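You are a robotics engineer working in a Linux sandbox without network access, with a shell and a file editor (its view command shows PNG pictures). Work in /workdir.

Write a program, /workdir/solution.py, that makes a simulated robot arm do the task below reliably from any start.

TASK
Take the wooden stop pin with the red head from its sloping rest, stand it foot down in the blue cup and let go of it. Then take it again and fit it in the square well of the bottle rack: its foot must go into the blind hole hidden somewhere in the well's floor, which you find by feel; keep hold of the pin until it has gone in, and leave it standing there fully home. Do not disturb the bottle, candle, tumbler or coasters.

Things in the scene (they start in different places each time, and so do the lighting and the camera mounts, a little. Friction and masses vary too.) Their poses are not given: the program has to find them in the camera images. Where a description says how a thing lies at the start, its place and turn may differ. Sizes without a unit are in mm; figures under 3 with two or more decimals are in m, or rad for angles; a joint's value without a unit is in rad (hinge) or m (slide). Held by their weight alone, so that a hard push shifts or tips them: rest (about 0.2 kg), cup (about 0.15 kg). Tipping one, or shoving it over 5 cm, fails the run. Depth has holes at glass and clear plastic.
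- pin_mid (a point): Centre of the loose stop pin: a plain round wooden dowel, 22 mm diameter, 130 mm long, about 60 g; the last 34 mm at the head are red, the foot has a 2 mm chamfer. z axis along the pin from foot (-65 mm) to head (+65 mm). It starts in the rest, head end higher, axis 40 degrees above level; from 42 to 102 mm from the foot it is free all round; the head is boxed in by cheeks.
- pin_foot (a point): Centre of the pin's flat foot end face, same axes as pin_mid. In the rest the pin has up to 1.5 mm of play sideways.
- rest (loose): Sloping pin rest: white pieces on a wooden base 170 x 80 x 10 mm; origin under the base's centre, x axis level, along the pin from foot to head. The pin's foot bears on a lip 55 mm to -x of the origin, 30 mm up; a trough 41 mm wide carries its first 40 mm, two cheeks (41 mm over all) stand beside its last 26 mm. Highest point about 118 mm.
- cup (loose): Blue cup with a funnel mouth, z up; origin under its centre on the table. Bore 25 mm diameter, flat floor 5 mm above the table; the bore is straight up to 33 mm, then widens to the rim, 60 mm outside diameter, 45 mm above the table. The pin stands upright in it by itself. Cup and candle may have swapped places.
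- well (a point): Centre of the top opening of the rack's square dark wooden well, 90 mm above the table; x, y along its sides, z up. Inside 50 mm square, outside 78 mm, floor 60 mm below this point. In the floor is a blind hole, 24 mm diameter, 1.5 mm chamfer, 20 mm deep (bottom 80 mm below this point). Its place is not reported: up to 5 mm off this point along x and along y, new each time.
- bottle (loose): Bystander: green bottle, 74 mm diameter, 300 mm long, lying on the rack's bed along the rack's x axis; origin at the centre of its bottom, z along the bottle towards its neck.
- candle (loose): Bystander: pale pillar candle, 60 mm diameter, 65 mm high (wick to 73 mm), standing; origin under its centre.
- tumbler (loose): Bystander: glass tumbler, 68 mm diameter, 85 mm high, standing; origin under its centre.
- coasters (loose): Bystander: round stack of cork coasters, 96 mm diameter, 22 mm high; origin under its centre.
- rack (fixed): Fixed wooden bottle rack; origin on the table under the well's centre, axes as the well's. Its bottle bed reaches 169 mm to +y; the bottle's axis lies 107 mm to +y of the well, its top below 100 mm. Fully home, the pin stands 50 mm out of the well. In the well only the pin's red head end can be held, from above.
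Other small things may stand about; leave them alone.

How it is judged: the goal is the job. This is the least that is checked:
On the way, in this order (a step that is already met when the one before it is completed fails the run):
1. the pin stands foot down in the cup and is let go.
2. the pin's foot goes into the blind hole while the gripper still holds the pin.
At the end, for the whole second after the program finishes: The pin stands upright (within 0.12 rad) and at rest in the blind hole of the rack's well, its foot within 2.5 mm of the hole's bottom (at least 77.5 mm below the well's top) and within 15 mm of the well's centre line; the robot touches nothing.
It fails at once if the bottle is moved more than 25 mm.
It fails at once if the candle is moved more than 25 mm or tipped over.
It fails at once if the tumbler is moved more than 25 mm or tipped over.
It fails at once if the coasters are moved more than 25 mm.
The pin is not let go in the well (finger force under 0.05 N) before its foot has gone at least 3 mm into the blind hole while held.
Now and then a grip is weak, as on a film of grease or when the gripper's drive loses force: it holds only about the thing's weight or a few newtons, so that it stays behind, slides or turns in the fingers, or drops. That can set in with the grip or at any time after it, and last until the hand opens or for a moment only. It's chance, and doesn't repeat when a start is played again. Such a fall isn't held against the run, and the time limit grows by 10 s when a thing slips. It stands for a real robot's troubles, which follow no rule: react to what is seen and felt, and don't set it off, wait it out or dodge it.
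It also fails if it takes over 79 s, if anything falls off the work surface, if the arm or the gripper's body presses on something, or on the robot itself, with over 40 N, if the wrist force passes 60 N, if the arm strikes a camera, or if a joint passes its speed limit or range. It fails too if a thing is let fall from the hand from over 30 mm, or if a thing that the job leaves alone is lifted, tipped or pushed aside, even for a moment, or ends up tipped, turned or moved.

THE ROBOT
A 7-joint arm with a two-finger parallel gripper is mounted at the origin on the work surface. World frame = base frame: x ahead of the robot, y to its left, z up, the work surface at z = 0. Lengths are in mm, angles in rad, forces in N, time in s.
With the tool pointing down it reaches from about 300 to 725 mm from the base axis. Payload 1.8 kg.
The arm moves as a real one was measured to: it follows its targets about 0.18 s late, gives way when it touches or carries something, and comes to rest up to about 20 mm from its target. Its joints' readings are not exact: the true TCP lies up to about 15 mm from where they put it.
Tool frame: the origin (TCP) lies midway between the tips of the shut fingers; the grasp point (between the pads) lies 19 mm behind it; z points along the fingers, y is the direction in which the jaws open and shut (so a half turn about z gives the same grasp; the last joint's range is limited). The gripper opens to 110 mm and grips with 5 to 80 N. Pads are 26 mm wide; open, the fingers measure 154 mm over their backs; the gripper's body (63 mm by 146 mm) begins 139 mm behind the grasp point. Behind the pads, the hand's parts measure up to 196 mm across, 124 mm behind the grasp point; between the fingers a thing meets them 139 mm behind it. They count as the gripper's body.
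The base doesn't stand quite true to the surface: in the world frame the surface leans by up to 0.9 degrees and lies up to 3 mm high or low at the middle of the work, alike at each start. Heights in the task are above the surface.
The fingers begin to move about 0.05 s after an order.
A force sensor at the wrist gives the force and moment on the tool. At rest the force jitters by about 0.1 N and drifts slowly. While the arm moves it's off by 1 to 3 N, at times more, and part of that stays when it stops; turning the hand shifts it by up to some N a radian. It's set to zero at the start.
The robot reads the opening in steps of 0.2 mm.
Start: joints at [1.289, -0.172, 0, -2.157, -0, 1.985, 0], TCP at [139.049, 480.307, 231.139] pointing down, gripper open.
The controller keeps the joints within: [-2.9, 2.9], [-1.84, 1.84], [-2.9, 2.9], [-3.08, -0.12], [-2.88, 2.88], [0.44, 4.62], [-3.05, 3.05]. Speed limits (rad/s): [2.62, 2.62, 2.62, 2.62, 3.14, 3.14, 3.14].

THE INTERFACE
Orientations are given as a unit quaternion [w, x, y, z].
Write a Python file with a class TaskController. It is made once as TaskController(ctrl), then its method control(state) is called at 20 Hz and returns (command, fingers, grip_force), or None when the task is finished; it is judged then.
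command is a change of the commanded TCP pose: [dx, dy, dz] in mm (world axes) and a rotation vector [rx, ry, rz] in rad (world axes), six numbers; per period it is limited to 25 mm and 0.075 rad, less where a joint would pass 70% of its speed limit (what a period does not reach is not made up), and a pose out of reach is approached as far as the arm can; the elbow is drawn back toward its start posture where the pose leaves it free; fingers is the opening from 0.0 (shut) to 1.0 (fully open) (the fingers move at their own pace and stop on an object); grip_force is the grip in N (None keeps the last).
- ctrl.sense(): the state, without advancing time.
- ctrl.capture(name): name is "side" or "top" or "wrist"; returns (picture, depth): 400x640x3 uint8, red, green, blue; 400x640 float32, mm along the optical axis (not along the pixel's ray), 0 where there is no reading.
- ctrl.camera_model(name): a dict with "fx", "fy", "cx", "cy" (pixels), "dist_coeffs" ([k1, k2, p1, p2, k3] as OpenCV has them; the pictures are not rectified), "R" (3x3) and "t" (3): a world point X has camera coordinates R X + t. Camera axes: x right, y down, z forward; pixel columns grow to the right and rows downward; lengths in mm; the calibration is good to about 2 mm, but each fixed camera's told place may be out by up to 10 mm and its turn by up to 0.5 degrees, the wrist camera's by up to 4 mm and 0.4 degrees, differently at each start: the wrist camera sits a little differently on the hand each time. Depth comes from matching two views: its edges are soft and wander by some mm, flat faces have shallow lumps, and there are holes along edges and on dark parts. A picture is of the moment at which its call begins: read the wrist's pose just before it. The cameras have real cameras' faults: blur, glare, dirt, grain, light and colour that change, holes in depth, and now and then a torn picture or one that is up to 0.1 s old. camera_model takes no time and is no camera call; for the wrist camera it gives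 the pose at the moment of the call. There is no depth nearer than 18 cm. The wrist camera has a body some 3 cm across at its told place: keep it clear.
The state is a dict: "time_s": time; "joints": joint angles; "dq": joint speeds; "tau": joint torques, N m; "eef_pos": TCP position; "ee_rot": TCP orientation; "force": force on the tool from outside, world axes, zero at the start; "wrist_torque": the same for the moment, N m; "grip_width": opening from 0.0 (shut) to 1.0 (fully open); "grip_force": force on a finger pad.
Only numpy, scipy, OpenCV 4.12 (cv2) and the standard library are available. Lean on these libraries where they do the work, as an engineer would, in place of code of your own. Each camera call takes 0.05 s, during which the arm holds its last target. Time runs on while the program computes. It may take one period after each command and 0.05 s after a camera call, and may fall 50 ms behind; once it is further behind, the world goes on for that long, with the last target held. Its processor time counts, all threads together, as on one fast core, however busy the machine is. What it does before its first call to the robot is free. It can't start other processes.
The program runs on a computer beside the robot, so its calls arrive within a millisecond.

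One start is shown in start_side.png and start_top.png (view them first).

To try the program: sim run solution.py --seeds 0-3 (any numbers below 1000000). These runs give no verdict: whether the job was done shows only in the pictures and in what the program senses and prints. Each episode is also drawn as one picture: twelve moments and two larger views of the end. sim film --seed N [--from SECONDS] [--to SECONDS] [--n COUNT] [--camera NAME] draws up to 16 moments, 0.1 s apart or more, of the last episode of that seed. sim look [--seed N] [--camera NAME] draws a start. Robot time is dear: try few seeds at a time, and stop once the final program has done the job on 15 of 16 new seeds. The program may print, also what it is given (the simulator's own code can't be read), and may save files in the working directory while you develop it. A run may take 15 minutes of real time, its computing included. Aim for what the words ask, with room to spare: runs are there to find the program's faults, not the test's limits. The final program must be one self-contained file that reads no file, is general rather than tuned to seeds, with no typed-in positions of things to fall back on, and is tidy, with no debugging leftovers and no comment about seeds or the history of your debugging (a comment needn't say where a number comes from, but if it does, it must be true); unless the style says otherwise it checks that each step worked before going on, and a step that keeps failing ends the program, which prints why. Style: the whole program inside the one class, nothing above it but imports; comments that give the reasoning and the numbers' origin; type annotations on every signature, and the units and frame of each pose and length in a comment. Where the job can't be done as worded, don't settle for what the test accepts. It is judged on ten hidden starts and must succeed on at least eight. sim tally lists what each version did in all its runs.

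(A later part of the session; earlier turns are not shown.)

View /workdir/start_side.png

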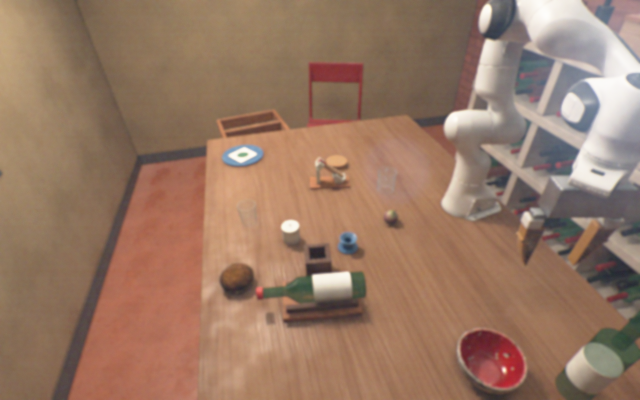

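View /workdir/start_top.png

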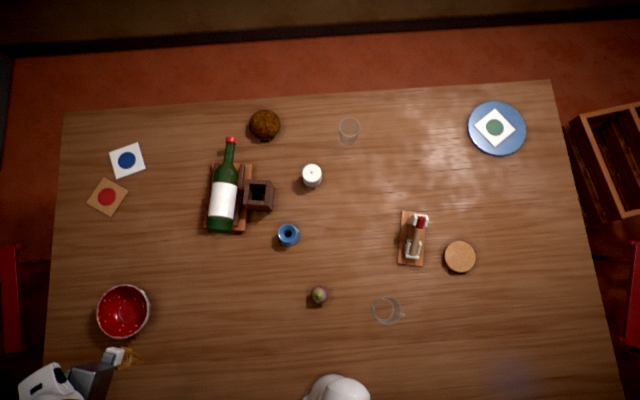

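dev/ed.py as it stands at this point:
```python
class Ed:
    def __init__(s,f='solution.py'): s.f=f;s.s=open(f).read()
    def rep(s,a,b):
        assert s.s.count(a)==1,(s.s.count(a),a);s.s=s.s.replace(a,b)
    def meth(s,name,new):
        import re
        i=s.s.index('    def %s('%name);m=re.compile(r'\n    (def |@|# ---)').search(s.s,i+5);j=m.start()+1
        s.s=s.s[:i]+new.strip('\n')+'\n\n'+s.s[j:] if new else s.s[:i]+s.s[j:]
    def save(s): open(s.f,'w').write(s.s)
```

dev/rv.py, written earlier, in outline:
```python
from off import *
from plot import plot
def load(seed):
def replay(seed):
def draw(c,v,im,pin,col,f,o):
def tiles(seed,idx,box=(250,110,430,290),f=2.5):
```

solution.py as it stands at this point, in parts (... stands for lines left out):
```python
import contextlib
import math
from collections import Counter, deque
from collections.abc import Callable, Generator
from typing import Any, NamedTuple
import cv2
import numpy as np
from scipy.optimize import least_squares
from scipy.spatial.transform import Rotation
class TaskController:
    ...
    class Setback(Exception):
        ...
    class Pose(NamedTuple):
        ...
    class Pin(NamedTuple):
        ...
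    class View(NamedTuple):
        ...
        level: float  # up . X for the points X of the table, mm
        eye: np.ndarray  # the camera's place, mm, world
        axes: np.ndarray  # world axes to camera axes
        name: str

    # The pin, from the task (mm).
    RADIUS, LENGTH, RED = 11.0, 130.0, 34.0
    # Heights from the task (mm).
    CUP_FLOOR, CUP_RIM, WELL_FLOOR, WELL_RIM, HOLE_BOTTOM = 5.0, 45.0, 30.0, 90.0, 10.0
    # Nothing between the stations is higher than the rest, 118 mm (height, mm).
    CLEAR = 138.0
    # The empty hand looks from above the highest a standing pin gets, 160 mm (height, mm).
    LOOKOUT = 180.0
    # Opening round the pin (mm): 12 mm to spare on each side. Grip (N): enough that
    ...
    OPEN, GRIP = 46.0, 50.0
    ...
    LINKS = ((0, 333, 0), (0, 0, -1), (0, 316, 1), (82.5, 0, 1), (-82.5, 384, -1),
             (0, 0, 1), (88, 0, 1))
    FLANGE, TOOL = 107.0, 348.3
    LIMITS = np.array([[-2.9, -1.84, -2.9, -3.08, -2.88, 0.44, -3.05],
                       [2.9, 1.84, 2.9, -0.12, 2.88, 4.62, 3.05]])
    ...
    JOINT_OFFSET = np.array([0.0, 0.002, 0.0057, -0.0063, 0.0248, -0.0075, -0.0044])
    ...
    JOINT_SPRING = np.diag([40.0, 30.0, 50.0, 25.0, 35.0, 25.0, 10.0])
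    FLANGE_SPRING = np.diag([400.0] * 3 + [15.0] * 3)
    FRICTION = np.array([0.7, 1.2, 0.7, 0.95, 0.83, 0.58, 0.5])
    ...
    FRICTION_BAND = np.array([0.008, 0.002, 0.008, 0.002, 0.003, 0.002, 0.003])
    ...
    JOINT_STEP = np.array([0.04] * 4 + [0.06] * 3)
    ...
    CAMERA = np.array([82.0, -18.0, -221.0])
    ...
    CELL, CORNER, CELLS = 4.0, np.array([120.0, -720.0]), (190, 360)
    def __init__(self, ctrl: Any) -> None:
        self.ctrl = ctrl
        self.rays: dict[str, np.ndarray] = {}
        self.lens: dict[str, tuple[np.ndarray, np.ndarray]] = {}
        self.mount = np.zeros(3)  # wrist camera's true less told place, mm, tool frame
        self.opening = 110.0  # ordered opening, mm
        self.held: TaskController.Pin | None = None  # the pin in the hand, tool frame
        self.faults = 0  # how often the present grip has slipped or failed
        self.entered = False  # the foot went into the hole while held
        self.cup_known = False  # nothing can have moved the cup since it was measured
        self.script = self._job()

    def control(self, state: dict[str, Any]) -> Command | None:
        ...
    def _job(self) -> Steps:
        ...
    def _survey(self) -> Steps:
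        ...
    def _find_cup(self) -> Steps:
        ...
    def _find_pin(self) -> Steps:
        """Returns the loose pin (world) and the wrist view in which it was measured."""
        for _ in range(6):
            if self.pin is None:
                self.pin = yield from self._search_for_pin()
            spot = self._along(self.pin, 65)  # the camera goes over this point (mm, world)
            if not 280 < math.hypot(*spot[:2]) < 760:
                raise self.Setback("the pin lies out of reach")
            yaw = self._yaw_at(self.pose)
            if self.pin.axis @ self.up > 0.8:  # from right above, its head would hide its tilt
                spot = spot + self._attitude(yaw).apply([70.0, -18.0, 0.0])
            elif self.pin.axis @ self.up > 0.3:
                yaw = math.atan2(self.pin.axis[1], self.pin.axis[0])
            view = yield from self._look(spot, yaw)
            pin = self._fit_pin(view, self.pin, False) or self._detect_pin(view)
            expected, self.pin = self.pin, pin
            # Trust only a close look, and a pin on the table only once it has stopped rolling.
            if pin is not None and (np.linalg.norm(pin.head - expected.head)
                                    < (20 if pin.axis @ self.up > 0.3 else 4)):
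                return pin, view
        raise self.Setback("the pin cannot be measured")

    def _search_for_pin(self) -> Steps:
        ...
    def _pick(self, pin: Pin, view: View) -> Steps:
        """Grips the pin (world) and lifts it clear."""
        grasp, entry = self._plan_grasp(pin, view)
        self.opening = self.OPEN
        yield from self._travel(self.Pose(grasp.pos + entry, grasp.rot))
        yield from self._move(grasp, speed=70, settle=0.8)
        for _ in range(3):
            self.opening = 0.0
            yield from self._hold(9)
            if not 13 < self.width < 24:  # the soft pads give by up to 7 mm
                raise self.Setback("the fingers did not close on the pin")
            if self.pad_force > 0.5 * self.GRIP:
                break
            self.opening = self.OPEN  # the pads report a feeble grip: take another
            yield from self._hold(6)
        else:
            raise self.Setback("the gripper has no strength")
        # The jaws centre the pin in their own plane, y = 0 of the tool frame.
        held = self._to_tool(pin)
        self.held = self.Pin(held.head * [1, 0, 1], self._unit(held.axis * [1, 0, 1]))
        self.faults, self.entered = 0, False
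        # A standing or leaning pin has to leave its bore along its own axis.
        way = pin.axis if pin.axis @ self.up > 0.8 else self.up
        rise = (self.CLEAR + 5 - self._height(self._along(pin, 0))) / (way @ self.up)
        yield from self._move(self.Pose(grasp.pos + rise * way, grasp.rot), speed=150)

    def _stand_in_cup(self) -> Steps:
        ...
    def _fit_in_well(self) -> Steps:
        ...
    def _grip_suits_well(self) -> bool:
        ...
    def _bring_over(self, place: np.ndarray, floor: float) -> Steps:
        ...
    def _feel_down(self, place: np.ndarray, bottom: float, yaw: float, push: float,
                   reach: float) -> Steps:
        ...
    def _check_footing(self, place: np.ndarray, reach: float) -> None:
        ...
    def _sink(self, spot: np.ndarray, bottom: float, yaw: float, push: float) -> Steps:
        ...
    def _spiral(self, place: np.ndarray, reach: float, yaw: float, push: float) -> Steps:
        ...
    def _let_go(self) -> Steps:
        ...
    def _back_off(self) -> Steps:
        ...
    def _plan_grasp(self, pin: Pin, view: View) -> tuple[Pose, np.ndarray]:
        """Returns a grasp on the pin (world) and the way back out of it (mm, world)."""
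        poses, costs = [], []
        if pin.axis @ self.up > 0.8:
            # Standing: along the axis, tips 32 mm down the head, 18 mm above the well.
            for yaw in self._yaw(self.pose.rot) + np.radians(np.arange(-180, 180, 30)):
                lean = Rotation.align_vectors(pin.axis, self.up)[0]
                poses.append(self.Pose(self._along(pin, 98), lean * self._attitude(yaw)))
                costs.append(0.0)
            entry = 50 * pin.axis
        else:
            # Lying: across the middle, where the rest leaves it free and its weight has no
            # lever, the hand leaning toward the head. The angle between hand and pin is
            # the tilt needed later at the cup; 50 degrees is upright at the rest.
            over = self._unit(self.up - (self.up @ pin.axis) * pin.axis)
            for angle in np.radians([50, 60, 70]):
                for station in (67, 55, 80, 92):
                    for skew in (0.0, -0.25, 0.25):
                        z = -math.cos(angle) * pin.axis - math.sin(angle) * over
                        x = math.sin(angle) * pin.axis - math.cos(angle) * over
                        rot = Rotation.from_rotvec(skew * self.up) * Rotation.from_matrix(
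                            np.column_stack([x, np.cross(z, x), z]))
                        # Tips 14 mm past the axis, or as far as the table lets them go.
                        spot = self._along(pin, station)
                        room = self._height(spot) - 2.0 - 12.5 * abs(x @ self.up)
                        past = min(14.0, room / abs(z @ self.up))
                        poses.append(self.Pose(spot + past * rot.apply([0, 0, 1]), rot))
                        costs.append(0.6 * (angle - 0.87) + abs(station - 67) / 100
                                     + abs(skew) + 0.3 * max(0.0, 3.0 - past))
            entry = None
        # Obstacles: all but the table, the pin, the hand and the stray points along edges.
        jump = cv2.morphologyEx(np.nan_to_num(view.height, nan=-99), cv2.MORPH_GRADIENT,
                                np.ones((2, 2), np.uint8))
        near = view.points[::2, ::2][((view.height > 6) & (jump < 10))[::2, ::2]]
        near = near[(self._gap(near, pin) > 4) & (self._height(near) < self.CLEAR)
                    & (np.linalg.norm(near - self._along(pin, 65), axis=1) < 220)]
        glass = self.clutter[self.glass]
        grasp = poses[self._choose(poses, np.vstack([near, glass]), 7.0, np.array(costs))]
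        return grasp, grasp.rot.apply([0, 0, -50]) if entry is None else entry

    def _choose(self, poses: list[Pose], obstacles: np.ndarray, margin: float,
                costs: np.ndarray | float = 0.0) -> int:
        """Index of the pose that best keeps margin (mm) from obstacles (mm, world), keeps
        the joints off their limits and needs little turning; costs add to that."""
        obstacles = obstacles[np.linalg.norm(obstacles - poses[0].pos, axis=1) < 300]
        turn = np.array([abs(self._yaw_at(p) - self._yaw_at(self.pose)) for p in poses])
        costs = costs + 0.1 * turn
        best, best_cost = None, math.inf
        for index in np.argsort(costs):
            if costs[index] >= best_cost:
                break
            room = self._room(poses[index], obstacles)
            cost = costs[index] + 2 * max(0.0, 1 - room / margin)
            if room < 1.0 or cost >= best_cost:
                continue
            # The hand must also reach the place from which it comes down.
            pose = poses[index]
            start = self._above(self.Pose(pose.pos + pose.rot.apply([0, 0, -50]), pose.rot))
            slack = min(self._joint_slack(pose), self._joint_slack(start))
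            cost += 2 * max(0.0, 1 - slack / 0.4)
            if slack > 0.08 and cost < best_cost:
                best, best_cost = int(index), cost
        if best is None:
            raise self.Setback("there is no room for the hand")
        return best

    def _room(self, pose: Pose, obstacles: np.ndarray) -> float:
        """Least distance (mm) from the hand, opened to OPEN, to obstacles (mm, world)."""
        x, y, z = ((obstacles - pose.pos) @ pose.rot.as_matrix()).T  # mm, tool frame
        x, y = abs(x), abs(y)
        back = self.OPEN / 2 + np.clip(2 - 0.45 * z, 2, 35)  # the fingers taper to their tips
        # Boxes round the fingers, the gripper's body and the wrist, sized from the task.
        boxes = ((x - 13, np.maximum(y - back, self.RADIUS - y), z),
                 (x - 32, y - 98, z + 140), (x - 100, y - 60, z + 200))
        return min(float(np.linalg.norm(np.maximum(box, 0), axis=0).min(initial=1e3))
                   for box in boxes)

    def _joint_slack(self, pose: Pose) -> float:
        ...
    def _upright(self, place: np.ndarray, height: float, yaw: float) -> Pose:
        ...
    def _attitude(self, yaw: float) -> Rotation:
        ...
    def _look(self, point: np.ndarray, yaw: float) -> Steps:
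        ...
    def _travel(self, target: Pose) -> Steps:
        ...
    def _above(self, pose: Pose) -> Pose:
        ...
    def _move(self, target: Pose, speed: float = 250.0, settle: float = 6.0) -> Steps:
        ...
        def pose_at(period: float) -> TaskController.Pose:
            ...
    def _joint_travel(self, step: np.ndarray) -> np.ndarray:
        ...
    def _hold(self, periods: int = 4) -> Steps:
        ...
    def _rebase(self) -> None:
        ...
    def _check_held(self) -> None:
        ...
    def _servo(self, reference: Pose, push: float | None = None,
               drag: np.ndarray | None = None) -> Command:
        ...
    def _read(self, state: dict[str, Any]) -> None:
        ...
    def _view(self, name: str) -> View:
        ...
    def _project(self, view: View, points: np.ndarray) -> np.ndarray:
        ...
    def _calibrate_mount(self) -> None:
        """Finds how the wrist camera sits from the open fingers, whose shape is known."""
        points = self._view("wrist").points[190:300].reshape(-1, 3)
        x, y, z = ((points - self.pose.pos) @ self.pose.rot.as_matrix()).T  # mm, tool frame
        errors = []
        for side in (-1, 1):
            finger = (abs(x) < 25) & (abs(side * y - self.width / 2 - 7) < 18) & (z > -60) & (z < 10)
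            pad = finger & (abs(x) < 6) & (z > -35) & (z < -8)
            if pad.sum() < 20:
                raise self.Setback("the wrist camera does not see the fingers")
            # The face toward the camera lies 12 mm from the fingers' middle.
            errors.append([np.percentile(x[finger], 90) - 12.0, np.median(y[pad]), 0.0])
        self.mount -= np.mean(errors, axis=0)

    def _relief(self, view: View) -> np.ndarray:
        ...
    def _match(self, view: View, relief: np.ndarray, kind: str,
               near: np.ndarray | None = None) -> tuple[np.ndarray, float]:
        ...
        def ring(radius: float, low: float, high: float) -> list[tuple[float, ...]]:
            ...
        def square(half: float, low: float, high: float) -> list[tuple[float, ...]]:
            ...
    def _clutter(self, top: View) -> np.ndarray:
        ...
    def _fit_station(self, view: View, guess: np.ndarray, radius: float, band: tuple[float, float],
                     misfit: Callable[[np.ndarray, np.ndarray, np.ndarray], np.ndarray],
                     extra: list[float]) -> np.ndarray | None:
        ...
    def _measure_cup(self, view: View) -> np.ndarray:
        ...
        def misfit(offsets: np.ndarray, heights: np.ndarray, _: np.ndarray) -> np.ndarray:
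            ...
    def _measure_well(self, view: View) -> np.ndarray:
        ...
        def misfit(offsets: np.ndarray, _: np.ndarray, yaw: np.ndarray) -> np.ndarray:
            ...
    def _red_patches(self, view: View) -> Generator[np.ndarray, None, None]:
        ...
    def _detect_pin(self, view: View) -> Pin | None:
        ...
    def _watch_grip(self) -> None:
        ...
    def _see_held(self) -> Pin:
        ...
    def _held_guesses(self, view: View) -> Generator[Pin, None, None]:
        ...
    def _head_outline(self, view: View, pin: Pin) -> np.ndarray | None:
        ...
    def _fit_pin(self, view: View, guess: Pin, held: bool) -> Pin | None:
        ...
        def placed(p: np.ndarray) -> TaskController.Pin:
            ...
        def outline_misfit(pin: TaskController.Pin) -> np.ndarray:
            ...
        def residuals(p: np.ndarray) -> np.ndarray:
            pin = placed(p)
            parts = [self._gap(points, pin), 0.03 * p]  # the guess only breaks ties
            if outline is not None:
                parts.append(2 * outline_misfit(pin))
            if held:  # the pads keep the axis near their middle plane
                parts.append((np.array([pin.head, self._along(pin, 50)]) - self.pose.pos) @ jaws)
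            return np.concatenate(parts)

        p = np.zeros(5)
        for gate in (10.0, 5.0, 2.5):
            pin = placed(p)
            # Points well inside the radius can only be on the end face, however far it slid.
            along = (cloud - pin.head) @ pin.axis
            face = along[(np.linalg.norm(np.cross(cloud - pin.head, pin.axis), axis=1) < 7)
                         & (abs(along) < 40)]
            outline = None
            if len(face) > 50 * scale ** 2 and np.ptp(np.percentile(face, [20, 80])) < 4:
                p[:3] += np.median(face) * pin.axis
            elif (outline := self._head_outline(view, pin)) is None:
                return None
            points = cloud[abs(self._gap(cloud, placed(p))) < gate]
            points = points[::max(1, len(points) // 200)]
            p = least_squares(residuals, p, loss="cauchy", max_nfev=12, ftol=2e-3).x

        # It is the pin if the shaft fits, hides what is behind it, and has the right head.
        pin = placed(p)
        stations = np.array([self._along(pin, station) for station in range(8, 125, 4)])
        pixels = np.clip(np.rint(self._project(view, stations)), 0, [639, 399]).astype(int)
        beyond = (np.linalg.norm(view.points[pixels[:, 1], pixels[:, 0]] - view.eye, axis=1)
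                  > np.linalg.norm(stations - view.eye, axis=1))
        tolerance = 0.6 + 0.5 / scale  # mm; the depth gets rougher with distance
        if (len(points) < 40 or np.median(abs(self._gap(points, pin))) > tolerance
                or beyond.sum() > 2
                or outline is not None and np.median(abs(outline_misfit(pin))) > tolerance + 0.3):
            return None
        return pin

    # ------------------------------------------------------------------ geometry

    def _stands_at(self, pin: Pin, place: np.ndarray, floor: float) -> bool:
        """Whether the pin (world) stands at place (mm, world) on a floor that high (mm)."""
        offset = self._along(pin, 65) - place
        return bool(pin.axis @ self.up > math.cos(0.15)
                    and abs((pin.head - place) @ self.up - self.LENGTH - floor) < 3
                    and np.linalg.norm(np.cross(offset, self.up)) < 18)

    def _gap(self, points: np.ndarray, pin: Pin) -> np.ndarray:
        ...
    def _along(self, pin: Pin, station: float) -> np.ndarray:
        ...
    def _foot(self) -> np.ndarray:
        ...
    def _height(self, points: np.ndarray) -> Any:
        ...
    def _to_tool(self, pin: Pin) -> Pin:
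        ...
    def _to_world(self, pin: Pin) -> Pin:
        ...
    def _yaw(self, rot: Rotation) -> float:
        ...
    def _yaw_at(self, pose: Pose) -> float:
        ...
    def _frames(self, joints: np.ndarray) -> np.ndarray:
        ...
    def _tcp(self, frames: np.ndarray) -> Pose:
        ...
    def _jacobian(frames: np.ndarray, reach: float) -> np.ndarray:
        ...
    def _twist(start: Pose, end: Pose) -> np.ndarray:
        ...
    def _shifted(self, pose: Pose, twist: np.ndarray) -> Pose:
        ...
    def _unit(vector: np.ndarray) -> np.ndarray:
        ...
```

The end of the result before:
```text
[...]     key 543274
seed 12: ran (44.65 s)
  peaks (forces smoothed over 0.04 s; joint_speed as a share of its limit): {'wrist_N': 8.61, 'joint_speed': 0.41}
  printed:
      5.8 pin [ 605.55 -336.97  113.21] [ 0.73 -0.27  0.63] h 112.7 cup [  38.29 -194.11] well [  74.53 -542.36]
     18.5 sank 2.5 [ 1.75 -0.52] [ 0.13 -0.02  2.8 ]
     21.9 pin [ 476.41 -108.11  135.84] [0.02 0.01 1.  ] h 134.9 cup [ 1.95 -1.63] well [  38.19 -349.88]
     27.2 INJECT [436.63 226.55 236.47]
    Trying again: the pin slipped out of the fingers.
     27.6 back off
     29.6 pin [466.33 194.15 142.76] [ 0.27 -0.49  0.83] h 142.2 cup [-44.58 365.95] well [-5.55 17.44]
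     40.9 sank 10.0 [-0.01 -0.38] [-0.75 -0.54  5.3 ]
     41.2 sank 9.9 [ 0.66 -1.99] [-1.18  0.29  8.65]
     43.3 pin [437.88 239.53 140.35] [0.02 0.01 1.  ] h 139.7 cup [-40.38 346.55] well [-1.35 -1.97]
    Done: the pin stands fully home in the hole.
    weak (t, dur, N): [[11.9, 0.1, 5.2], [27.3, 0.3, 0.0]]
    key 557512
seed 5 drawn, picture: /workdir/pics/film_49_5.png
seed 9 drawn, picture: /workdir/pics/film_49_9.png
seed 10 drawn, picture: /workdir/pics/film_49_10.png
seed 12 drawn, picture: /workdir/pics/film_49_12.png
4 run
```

```bash
cd /workdir; sim film --seed 5 --from 13 --to 29 --n 12 --camera wrist; sim film --seed 12 --from 27 --to 42 --n 12 --camera wrist
```

```text
picture: /workdir/pics/part_1_5.png
picture: /workdir/pics/part_2_12.png
```

View /workdir/pics/part_1_5.png

View /workdir/pics/part_2_12.png

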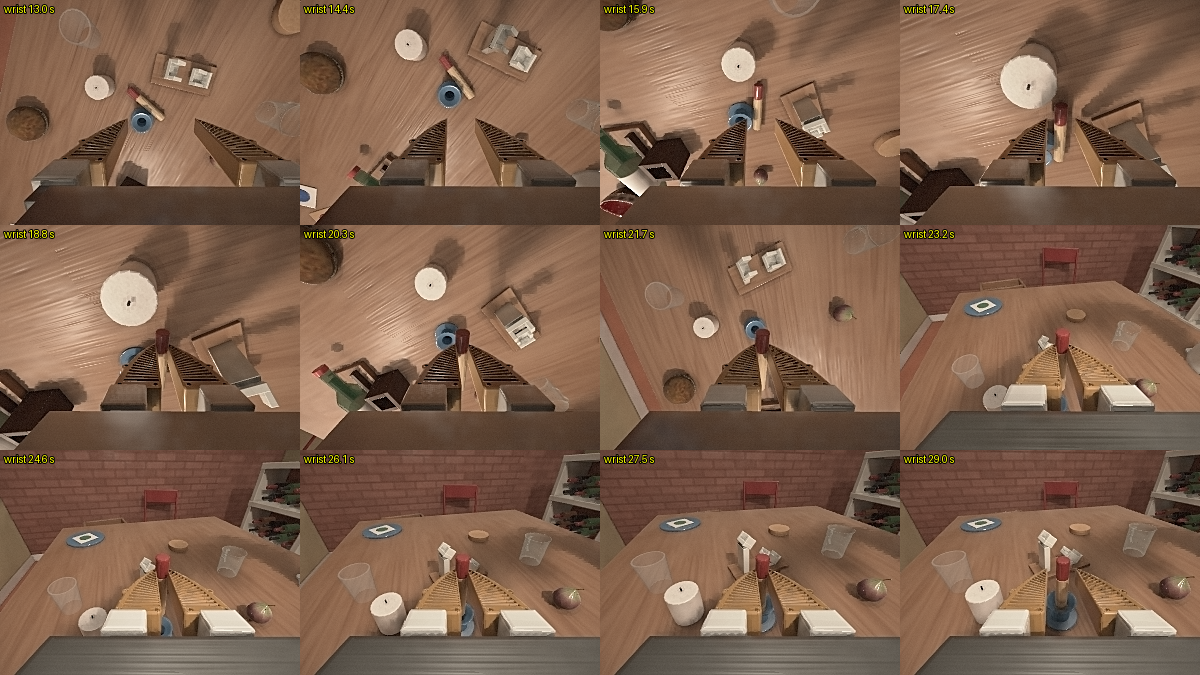

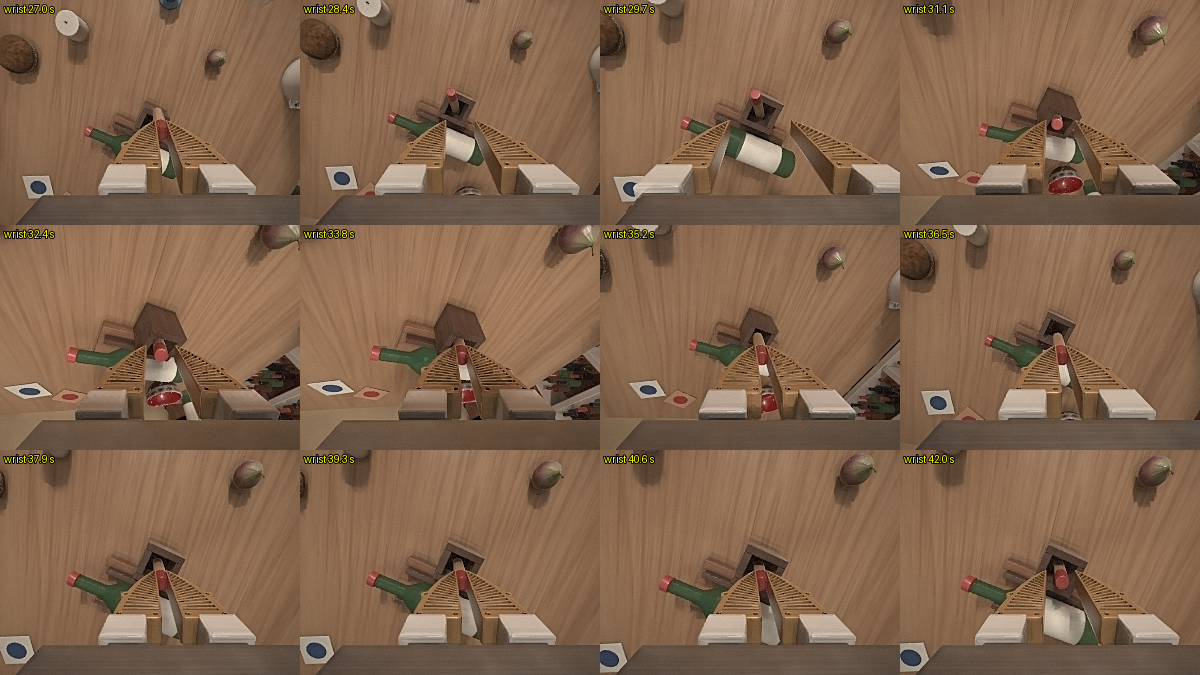

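```bash
cd /workdir; cat > dev/e5.py <<'E'
from ed import Ed
e=Ed()
e.rep('''        # It is the pin if the shaft fits, hides what is behind it, and has the right head.
''','''        # It is the pin if it is above the table, the shaft fits and hides what is behind it,
        # and the head has the right outline.
''')
e.rep('''                or beyond.sum() > 2
''','''                or beyond.sum() > 2 or (stations @ view.up).min() - view.level < 5
''')
e.rep('''        return bool(pin.axis @ self.up > math.cos(0.15)
                    and abs((pin.head - place) @ self.up - self.LENGTH - floor) < 3
''','''        # The wrist camera gets the head's height to 0.5 mm and the tilt to 0.03 rad.
        return bool(pin.axis @ self.up > math.cos(0.1)
                    and abs((pin.head - place) @ self.up - self.LENGTH - floor) < 2
''')
e.s=e.s.replace("axis @ self.up > 0.8","axis @ self.up > self.STANDING")
e.rep('''    # Heights from the task (mm).''','''    # Least upward part of the axis of a pin that is taken by its head: between that in the
    # rest (0.64) and that of a pin leaning right across the well (about 0.8).
    STANDING = 0.72
    # Heights from the task (mm).''')
e.rep("np.clip(2 - 0.45 * z, 2, 35)","np.clip(2 - 0.45 * z, 2, 43)")
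e.rep("(67, 55, 80, 92)","(67, 55, 80, 92, 105)")
e.rep("room < 1.0","room < 2.0")
e.rep('''            if pad.sum() < 20:
                raise self.Setback("the wrist camera does not see the fingers")
            # The face toward the camera lies 12 mm from the fingers' middle.
            errors.append([np.percentile(x[finger], 90) - 12.0, np.median(y[pad]), 0.0])
''','''            if pad.sum() > 20:  # glare can blank one of them
                # The face toward the camera lies 12 mm from the fingers' middle.
                errors.append([np.percentile(x[finger], 90) - 12.0,
                               np.median(y[pad]) - side * self.width / 2, 0.0])
        if not errors:
            raise self.Setback("the wrist camera does not see the fingers")
''')
e.rep('''        self.opening = 110.0  # ordered opening, mm
''','''        # The table near the work in hand: its normal (world) and up . X on it (mm).
        self.up, self.level = np.array([0.0, 0.0, 1.0]), 0.0
        self.opening = 110.0  # ordered opening, mm
''')
e.save()
E
python3 dev/e5.py; cat > dev/t4.py <<'E'
from rv import *
from multiprocessing import Pool
def f(fn):
    log,sh,ex=pickle.load(open(fn,'rb'));c=mk();c.mount=ex['mount'];c.well=ex['well'];out=[];n=0
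    for i,s in enumerate(sh):
        v=view(c,s);c.up,c.level=v.up,v.level;found=[]
        if s[5]: found=[c._to_world(TC.Pin(*s[5]))]
        for k in range(3):
            for p in found:
                px=c._project(v,np.array([c._along(p,t) for t in(96,113,130)]));m=np.zeros((400,640),np.uint8)
                for q in px: cv2.circle(m,tuple(int(a) for a in q),int(20*300/np.linalg.norm(p.head-v.eye))+3,1,-1)
                v.redness[m>0]=0
            t=time.process_time();p=c._detect_pin(v);t=time.process_time()-t
            if p is None:break
            if found: out.append((fn,i,s[0],p.head.round(),p.axis,round(t,2)))
            found.append(p)
        n+=1
    return n,out
with Pool(4) as p: R=p.map(f,glob.glob('dev/d/run_*'))
print(sum(r[0] for r in R))
for r in R:
    for o in r[1]:print(o)
E
python3 dev/t4.py
```

```text
224
('dev/d/run_567742.pkl', 6, 'wrist', array([680., 214.,  62.]), array([-0.48, -0.77,  0.42]), 0.04)
('dev/d/run_552246.pkl', 3, 'wrist', array([519., 211.,  75.]), array([-0.15, -0.99,  0.  ]), 0.18)
('dev/d/run_560639.pkl', 8, 'wrist', array([828., 170.,  56.]), array([-0.75, -0.52,  0.41]), 0.18)
('dev/d/run_546624.pkl', 6, 'wrist', array([706., 204.,  64.]), array([-0.22, -0.85,  0.47]), 0.03)
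('dev/d/run_543274.pkl', 14, 'wrist', array([755., 261.,  59.]), array([-0.5 , -0.71,  0.49]), 0.03)
('dev/d/run_543274.pkl', 19, 'wrist', array([758., 256.,  52.]), array([-0.31, -0.9 , -0.32]), 0.06)
('dev/d/run_563722.pkl', 5, 'wrist', array([703., 157.,  65.]), array([-0.6 , -0.64,  0.48]), 0.08)
('dev/d/run_567438.pkl', 6, 'wrist', array([789., 254.,  62.]), array([-0.48, -0.75,  0.46]), 0.14)
```

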